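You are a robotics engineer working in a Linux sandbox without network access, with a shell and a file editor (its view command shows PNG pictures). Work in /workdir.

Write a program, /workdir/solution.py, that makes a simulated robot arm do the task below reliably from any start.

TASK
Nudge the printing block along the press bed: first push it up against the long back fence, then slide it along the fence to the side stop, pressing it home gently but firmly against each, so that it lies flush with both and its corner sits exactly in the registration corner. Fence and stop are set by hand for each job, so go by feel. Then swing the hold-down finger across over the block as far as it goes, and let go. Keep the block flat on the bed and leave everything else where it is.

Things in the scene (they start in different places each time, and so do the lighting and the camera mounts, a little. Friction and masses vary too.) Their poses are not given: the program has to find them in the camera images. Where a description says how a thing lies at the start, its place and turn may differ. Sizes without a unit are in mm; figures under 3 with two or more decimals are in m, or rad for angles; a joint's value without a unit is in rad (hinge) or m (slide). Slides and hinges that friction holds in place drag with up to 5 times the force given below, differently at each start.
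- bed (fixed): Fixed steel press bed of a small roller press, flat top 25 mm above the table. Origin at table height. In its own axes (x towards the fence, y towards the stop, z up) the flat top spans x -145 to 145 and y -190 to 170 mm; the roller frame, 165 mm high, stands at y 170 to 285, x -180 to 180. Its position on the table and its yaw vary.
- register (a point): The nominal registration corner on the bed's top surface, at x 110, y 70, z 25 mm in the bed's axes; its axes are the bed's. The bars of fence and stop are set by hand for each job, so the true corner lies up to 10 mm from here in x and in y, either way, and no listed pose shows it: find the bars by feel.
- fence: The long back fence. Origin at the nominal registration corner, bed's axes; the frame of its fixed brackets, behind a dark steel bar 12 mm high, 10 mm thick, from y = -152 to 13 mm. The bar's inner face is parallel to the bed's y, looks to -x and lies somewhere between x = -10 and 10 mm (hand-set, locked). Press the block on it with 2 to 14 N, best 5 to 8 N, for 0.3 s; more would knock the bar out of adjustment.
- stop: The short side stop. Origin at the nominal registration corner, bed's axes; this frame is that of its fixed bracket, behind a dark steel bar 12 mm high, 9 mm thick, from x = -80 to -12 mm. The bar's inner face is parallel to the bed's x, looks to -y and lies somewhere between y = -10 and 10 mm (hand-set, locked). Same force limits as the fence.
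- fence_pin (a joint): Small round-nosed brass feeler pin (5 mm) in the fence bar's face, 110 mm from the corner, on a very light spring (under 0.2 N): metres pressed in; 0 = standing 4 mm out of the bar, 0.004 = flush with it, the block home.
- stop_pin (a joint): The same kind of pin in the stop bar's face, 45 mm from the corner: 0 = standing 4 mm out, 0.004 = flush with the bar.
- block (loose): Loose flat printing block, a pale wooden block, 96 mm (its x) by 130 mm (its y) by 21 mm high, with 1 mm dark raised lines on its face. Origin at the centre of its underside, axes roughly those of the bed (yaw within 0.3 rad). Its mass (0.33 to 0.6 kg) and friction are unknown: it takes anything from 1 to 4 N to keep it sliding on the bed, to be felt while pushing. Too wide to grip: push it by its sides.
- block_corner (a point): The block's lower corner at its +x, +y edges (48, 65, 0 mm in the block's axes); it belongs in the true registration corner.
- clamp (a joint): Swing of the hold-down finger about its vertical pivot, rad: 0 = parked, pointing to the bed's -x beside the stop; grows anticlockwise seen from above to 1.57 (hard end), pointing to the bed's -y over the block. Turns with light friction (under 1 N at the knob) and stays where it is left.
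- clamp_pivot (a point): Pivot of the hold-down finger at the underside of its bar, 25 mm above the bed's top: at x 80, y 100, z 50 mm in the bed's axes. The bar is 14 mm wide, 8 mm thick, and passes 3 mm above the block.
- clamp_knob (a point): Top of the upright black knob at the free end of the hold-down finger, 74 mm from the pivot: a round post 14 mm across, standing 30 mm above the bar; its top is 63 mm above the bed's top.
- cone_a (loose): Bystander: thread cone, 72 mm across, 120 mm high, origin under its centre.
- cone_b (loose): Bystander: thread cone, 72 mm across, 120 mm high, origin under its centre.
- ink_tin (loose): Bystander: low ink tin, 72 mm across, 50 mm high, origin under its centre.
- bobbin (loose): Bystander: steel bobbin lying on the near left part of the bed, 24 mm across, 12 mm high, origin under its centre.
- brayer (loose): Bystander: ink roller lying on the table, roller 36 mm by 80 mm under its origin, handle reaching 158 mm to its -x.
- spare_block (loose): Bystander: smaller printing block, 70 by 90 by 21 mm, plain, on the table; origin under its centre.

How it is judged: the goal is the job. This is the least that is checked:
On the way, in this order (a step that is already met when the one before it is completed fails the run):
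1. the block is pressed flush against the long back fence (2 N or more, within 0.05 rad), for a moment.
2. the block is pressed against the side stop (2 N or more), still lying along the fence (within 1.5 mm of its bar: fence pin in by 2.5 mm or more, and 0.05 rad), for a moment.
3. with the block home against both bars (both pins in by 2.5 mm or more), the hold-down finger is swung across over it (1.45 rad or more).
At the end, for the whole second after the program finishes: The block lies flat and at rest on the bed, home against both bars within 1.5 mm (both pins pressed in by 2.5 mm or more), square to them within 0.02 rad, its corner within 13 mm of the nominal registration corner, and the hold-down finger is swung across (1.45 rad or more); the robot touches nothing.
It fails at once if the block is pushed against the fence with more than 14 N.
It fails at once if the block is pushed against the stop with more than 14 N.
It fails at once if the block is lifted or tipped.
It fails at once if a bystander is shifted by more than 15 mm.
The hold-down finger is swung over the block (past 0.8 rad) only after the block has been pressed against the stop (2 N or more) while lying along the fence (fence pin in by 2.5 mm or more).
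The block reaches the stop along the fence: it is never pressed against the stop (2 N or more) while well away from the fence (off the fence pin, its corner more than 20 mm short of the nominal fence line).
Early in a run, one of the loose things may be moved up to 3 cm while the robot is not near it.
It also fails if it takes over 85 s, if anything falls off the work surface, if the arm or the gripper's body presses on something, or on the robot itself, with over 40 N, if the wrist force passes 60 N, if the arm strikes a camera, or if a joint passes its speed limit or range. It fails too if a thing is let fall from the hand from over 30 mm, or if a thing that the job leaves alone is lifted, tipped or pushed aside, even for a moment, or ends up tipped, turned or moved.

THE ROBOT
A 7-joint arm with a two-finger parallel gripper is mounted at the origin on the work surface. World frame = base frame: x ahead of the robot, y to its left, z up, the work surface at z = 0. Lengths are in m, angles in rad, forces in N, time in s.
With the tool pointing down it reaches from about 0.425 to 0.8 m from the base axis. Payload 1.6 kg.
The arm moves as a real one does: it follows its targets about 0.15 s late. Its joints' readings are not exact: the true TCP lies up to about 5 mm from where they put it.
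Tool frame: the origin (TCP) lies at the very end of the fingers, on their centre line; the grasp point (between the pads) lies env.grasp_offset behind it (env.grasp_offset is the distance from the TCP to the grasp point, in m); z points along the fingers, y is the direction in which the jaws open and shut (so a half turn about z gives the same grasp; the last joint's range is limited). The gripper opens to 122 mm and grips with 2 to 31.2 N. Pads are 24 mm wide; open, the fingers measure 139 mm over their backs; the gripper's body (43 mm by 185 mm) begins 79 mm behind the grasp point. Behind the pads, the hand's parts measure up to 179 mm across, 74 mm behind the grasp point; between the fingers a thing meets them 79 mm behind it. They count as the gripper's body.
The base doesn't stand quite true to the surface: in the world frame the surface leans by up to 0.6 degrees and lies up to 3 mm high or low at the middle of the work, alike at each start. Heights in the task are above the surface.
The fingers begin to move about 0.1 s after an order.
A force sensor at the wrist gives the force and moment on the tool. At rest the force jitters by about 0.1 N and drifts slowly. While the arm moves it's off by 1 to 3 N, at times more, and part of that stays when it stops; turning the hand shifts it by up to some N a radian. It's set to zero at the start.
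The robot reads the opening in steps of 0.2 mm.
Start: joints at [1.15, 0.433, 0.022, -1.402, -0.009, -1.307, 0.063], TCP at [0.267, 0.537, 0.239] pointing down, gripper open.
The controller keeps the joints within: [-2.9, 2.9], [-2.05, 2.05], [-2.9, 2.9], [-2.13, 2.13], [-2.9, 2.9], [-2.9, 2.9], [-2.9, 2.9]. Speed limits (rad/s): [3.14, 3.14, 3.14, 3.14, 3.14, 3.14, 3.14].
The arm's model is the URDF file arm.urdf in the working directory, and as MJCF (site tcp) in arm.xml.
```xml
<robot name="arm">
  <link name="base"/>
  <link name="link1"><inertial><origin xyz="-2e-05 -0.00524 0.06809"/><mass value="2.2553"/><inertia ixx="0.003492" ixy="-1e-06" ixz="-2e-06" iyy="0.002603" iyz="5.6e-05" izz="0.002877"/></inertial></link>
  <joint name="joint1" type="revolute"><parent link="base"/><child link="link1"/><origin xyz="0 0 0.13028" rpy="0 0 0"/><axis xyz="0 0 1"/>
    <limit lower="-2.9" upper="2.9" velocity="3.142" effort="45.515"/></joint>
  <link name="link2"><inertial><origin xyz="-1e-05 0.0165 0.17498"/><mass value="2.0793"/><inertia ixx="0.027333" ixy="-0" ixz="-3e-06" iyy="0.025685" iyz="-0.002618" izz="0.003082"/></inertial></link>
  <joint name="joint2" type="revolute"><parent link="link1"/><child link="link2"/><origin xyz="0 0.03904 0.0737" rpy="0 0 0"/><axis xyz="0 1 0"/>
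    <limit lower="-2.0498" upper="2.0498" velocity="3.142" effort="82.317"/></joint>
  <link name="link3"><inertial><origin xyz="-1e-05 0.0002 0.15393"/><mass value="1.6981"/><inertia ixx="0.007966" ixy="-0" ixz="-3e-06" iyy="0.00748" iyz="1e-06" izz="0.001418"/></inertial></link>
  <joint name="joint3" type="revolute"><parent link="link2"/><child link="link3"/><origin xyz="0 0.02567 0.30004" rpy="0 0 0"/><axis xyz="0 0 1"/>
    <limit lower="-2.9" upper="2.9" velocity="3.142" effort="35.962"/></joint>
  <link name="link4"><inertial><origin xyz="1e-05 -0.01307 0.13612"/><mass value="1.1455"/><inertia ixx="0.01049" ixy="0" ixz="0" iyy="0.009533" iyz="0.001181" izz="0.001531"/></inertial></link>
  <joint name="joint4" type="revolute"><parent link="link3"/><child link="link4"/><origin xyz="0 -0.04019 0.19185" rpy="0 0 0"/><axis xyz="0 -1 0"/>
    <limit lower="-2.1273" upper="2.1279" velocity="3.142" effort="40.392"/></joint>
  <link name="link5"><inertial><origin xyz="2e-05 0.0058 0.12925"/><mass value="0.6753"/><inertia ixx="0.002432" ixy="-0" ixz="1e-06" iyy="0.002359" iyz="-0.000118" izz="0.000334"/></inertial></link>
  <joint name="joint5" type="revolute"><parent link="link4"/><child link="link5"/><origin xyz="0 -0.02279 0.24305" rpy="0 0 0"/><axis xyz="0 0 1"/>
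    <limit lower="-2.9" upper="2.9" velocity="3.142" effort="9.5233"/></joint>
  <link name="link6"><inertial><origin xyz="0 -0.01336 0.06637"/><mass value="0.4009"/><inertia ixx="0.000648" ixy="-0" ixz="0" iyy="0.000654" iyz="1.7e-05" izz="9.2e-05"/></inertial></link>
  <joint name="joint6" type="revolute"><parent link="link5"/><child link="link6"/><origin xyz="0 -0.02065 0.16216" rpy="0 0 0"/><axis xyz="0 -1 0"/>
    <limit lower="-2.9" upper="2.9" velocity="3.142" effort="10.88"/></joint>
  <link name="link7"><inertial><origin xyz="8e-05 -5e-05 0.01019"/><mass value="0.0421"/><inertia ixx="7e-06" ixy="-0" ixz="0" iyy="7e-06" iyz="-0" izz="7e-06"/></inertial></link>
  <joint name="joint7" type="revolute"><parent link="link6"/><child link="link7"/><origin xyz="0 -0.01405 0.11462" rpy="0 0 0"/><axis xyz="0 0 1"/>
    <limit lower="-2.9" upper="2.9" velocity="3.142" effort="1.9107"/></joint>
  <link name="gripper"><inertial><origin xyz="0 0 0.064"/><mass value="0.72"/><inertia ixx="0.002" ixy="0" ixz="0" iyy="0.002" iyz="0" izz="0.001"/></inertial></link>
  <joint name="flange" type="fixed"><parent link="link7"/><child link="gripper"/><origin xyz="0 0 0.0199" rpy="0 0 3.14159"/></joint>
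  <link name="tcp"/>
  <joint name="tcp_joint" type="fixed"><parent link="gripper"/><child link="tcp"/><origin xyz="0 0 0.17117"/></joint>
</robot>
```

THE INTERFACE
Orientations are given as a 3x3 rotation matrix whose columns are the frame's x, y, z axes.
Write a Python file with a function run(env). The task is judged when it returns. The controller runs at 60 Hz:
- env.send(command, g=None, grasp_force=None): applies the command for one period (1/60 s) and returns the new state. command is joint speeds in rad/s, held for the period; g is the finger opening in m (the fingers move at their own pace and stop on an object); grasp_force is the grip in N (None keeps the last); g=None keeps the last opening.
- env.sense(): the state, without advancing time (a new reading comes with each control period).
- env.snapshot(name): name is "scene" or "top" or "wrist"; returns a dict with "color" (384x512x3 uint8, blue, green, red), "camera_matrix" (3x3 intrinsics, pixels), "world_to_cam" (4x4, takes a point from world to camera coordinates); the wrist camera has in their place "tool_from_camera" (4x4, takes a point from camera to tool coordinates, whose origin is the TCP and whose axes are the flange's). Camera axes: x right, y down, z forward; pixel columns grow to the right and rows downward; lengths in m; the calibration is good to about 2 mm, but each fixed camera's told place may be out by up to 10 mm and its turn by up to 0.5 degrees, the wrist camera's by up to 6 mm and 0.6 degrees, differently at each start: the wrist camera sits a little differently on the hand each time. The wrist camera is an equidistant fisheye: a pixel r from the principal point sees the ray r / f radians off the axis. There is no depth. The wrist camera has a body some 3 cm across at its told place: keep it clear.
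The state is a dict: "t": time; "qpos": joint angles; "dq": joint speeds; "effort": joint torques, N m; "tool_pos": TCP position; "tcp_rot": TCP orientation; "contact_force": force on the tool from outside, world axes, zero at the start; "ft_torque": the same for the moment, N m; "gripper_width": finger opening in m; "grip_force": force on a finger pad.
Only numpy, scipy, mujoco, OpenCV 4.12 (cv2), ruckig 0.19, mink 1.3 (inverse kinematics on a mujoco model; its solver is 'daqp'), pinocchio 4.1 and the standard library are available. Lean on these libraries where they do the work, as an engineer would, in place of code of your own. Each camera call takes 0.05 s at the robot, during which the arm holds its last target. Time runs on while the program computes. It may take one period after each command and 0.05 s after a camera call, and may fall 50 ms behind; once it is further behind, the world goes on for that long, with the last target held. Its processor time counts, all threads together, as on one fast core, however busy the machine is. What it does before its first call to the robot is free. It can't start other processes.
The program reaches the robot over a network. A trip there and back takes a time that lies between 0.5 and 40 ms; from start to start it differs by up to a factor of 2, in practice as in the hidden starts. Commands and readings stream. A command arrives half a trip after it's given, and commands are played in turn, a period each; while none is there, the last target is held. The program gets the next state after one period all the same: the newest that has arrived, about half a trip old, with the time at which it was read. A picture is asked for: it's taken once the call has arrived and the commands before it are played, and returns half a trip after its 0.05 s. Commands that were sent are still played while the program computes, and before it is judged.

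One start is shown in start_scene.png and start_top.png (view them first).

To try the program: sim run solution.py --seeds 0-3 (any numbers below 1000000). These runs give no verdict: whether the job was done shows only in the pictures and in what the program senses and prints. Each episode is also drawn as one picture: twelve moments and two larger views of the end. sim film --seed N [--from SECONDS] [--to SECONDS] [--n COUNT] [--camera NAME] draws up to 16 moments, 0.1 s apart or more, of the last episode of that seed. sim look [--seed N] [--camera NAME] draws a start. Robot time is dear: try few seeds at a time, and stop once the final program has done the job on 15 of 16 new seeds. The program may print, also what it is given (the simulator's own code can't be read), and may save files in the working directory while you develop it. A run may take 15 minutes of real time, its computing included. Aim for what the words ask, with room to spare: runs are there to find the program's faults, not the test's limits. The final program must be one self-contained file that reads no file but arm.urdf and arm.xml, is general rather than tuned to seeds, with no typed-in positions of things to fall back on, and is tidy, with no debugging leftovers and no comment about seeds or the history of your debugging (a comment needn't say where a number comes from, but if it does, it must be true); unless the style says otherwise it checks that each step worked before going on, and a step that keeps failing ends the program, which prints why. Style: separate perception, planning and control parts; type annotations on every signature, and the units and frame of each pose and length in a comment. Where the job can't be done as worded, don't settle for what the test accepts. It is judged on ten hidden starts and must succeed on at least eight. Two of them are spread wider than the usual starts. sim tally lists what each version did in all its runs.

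View /workdir/start_scene.png

View /workdir/start_top.png

```bash
cd /workdir; ls -la; cat arm.xml; sim --help; nproc
```

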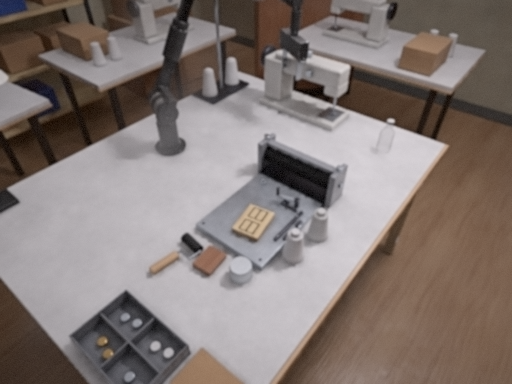

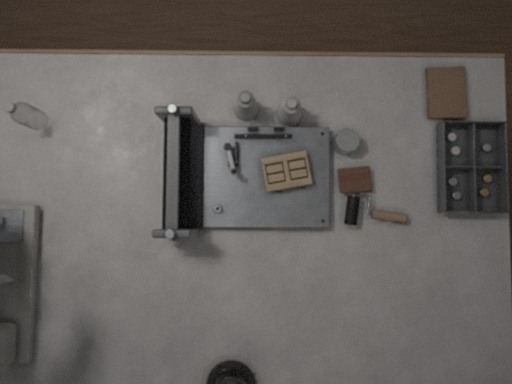

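```text
total 508
drwxr-xr-x  3 agent agent   4096 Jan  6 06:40 .
drwxr-xr-x 23 root  root    4096 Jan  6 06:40 ..
-rw-r--r--  1 agent agent   3451 Jan  1  1970 arm.urdf
-rw-r--r--  1 agent agent   2393 Jan  1  1970 arm.xml
drwxr-xr-x  2 agent agent   4096 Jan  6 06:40 pics
-rw-r--r--  1 agent agent 259219 Jan  1  1970 start_scene.png
-rw-r--r--  1 agent agent 236145 Jan  1  1970 start_top.png
<mujoco model="arm">
  <compiler angle="radian" eulerseq="XYZ"/>
  <worldbody>
    <body name="link1" pos="0 0 0.13028" euler="0 0 0">
      <joint name="joint1" axis="0 0 1" range="-2.9 2.9" armature="0.234"/>
      <inertial pos="-2e-05 -0.00524 0.06809" mass="2.2553" fullinertia="0.003492 0.002603 0.002877 -1e-06 -2e-06 5.6e-05"/>
      <body name="link2" pos="0 0.03904 0.0737" euler="0 0 0">
        <joint name="joint2" axis="0 1 0" range="-2.0498 2.0498" armature="0.406"/>
        <inertial pos="-1e-05 0.0165 0.17498" mass="2.0793" fullinertia="0.027333 0.025685 0.003082 -0 -3e-06 -0.002618"/>
        <body name="link3" pos="0 0.02567 0.30004" euler="0 0 0">
          <joint name="joint3" axis="0 0 1" range="-2.9 2.9" armature="0.0949"/>
          <inertial pos="-1e-05 0.0002 0.15393" mass="1.6981" fullinertia="0.007966 0.00748 0.001418 -0 -3e-06 1e-06"/>
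          <body name="link4" pos="0 -0.04019 0.19185" euler="0 0 0">
            <joint name="joint4" axis="0 -1 0" range="-2.1273 2.1279" armature="0.101"/>
            <inertial pos="1e-05 -0.01307 0.13612" mass="1.1455" fullinertia="0.01049 0.009533 0.001531 0 0 0.001181"/>
            <body name="link5" pos="0 -0.02279 0.24305" euler="0 0 0">
              <joint name="joint5" axis="0 0 1" range="-2.9 2.9" armature="0.0191"/>
              <inertial pos="2e-05 0.0058 0.12925" mass="0.6753" fullinertia="0.002432 0.002359 0.000334 -0 1e-06 -0.000118"/>
              <body name="link6" pos="0 -0.02065 0.16216" euler="0 0 0">
                <joint name="joint6" axis="0 -1 0" range="-2.9 2.9" armature="0.0193"/>
                <inertial pos="0 -0.01336 0.06637" mass="0.4009" fullinertia="0.000648 0.000654 9.2e-05 -0 0 1.7e-05"/>
                <body name="link7" pos="0 -0.01405 0.11462" euler="0 0 0">
                  <joint name="joint7" axis="0 0 1" range="-2.9 2.9" armature="0.00217"/>
                  <inertial pos="8e-05 -5e-05 0.01019" mass="0.0421" fullinertia="7e-06 7e-06 7e-06 -0 0 -0"/>
                  <body name="gripper" pos="0 0 0.0199" euler="0 0 3.14159">
                    <inertial pos="0 0 0.064" mass="0.72" diaginertia="0.002 0.002 0.001"/>
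                    <site name="tcp" pos="0 0 0.17117"/>
                  </body>
                </body>
              </body>
            </body>
          </body>
        </body>
      </body>
    </body>
  </worldbody>
</mujoco>usage: sim [-h] {run,look,film,tally} ...

positional arguments:
  {run,look,film,tally}

options:
  -h, --help            show this help message and exit
4
```

```bash
cd /workdir; for c in run look film tally; do sim $c --help; done; ls pics; python -c "import sys; print(sys.version)"; pip list 2>/dev/null | head -50
```

```bash
cd /workdir; python -c "
import cv2
a=cv2.imread('start_top.png');print(a.shape)
cv2.imwrite('/tmp/a.png',cv2.convertScaleAbs(cv2.resize(a[80:260,140:420],None,fx=4.5,fy=4.5,interpolation=cv2.INTER_CUBIC),alpha=1.7))
a=cv2.imread('start_scene.png')
cv2.imwrite('/tmp/b.png',cv2.resize(a[125:295,140:370],None,fx=5,fy=5,interpolation=cv2.INTER_CUBIC))"
```

View /tmp/a.png

View /tmp/b.png

```text
usage: sim run [-h] [--seeds SEEDS] [--film] program

positional arguments:
  program

options:
  -h, --help     show this help message and exit
  --seeds SEEDS
  --film
usage: sim look [-h] [--seed SEED] [--camera CAMERA]

options:
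  -h, --help       show this help message and exit
  --seed SEED
  --camera CAMERA
usage: sim film [-h] [--seed SEED] [--from START] [--to STOP] [--n N]
                [--camera CAMERA]

options:
  -h, --help       show this help message and exit
  --seed SEED
  --from START
  --to STOP
  --n N
  --camera CAMERA
usage: sim tally [-h] [program]

positional arguments:
  program

options:
  -h, --help  show this help message and exit
3.13.15 (main, Aug  5 2026, 12:25:43) [GCC 15.3.0]
```

```text
(384, 512, 3)
```

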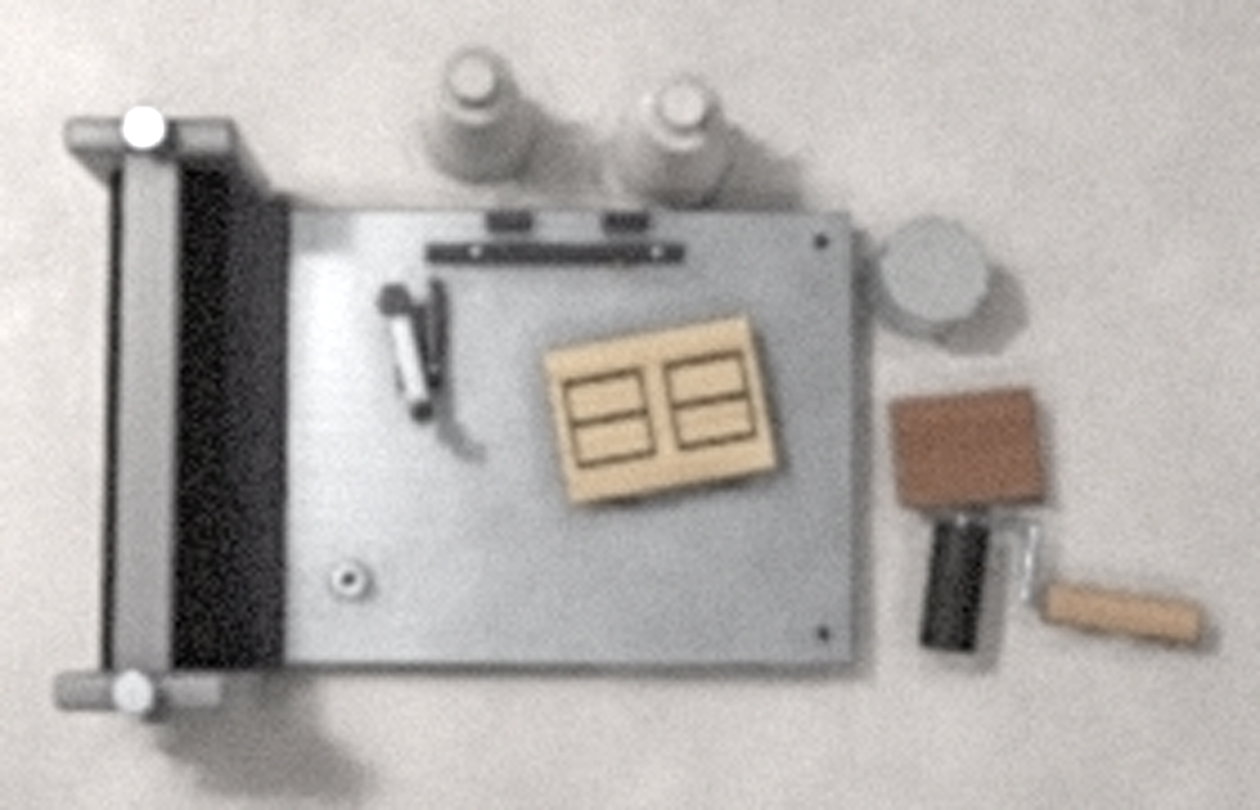

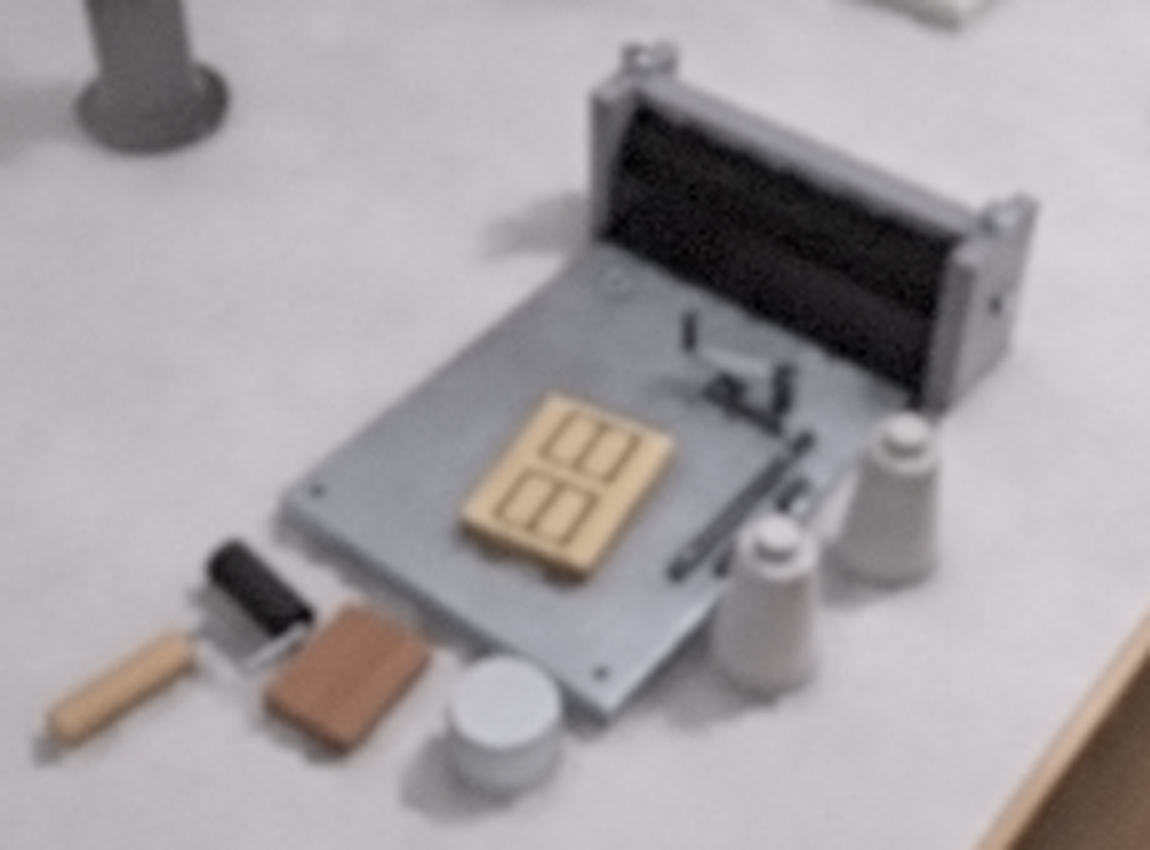

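```bash
cd /workdir; for s in 0 1 2 3 4 5 6 7; do sim look --seed $s --camera top; done; sim look --seed 0 --camera wrist; sim look --seed 0; ls pics
```

```text
picture: /workdir/pics/look_1.png
picture: /workdir/pics/look_2.png
picture: /workdir/pics/look_3.png
picture: /workdir/pics/look_4.png
picture: /workdir/pics/look_5.png
picture: /workdir/pics/look_6.png
picture: /workdir/pics/look_7.png
picture: /workdir/pics/look_8.png
picture: /workdir/pics/look_9.png
picture: /workdir/pics/look_10.png
look_1.png
look_10.png
look_2.png
look_3.png
look_4.png
look_5.png
look_6.png
look_7.png
look_8.png
look_9.png
```

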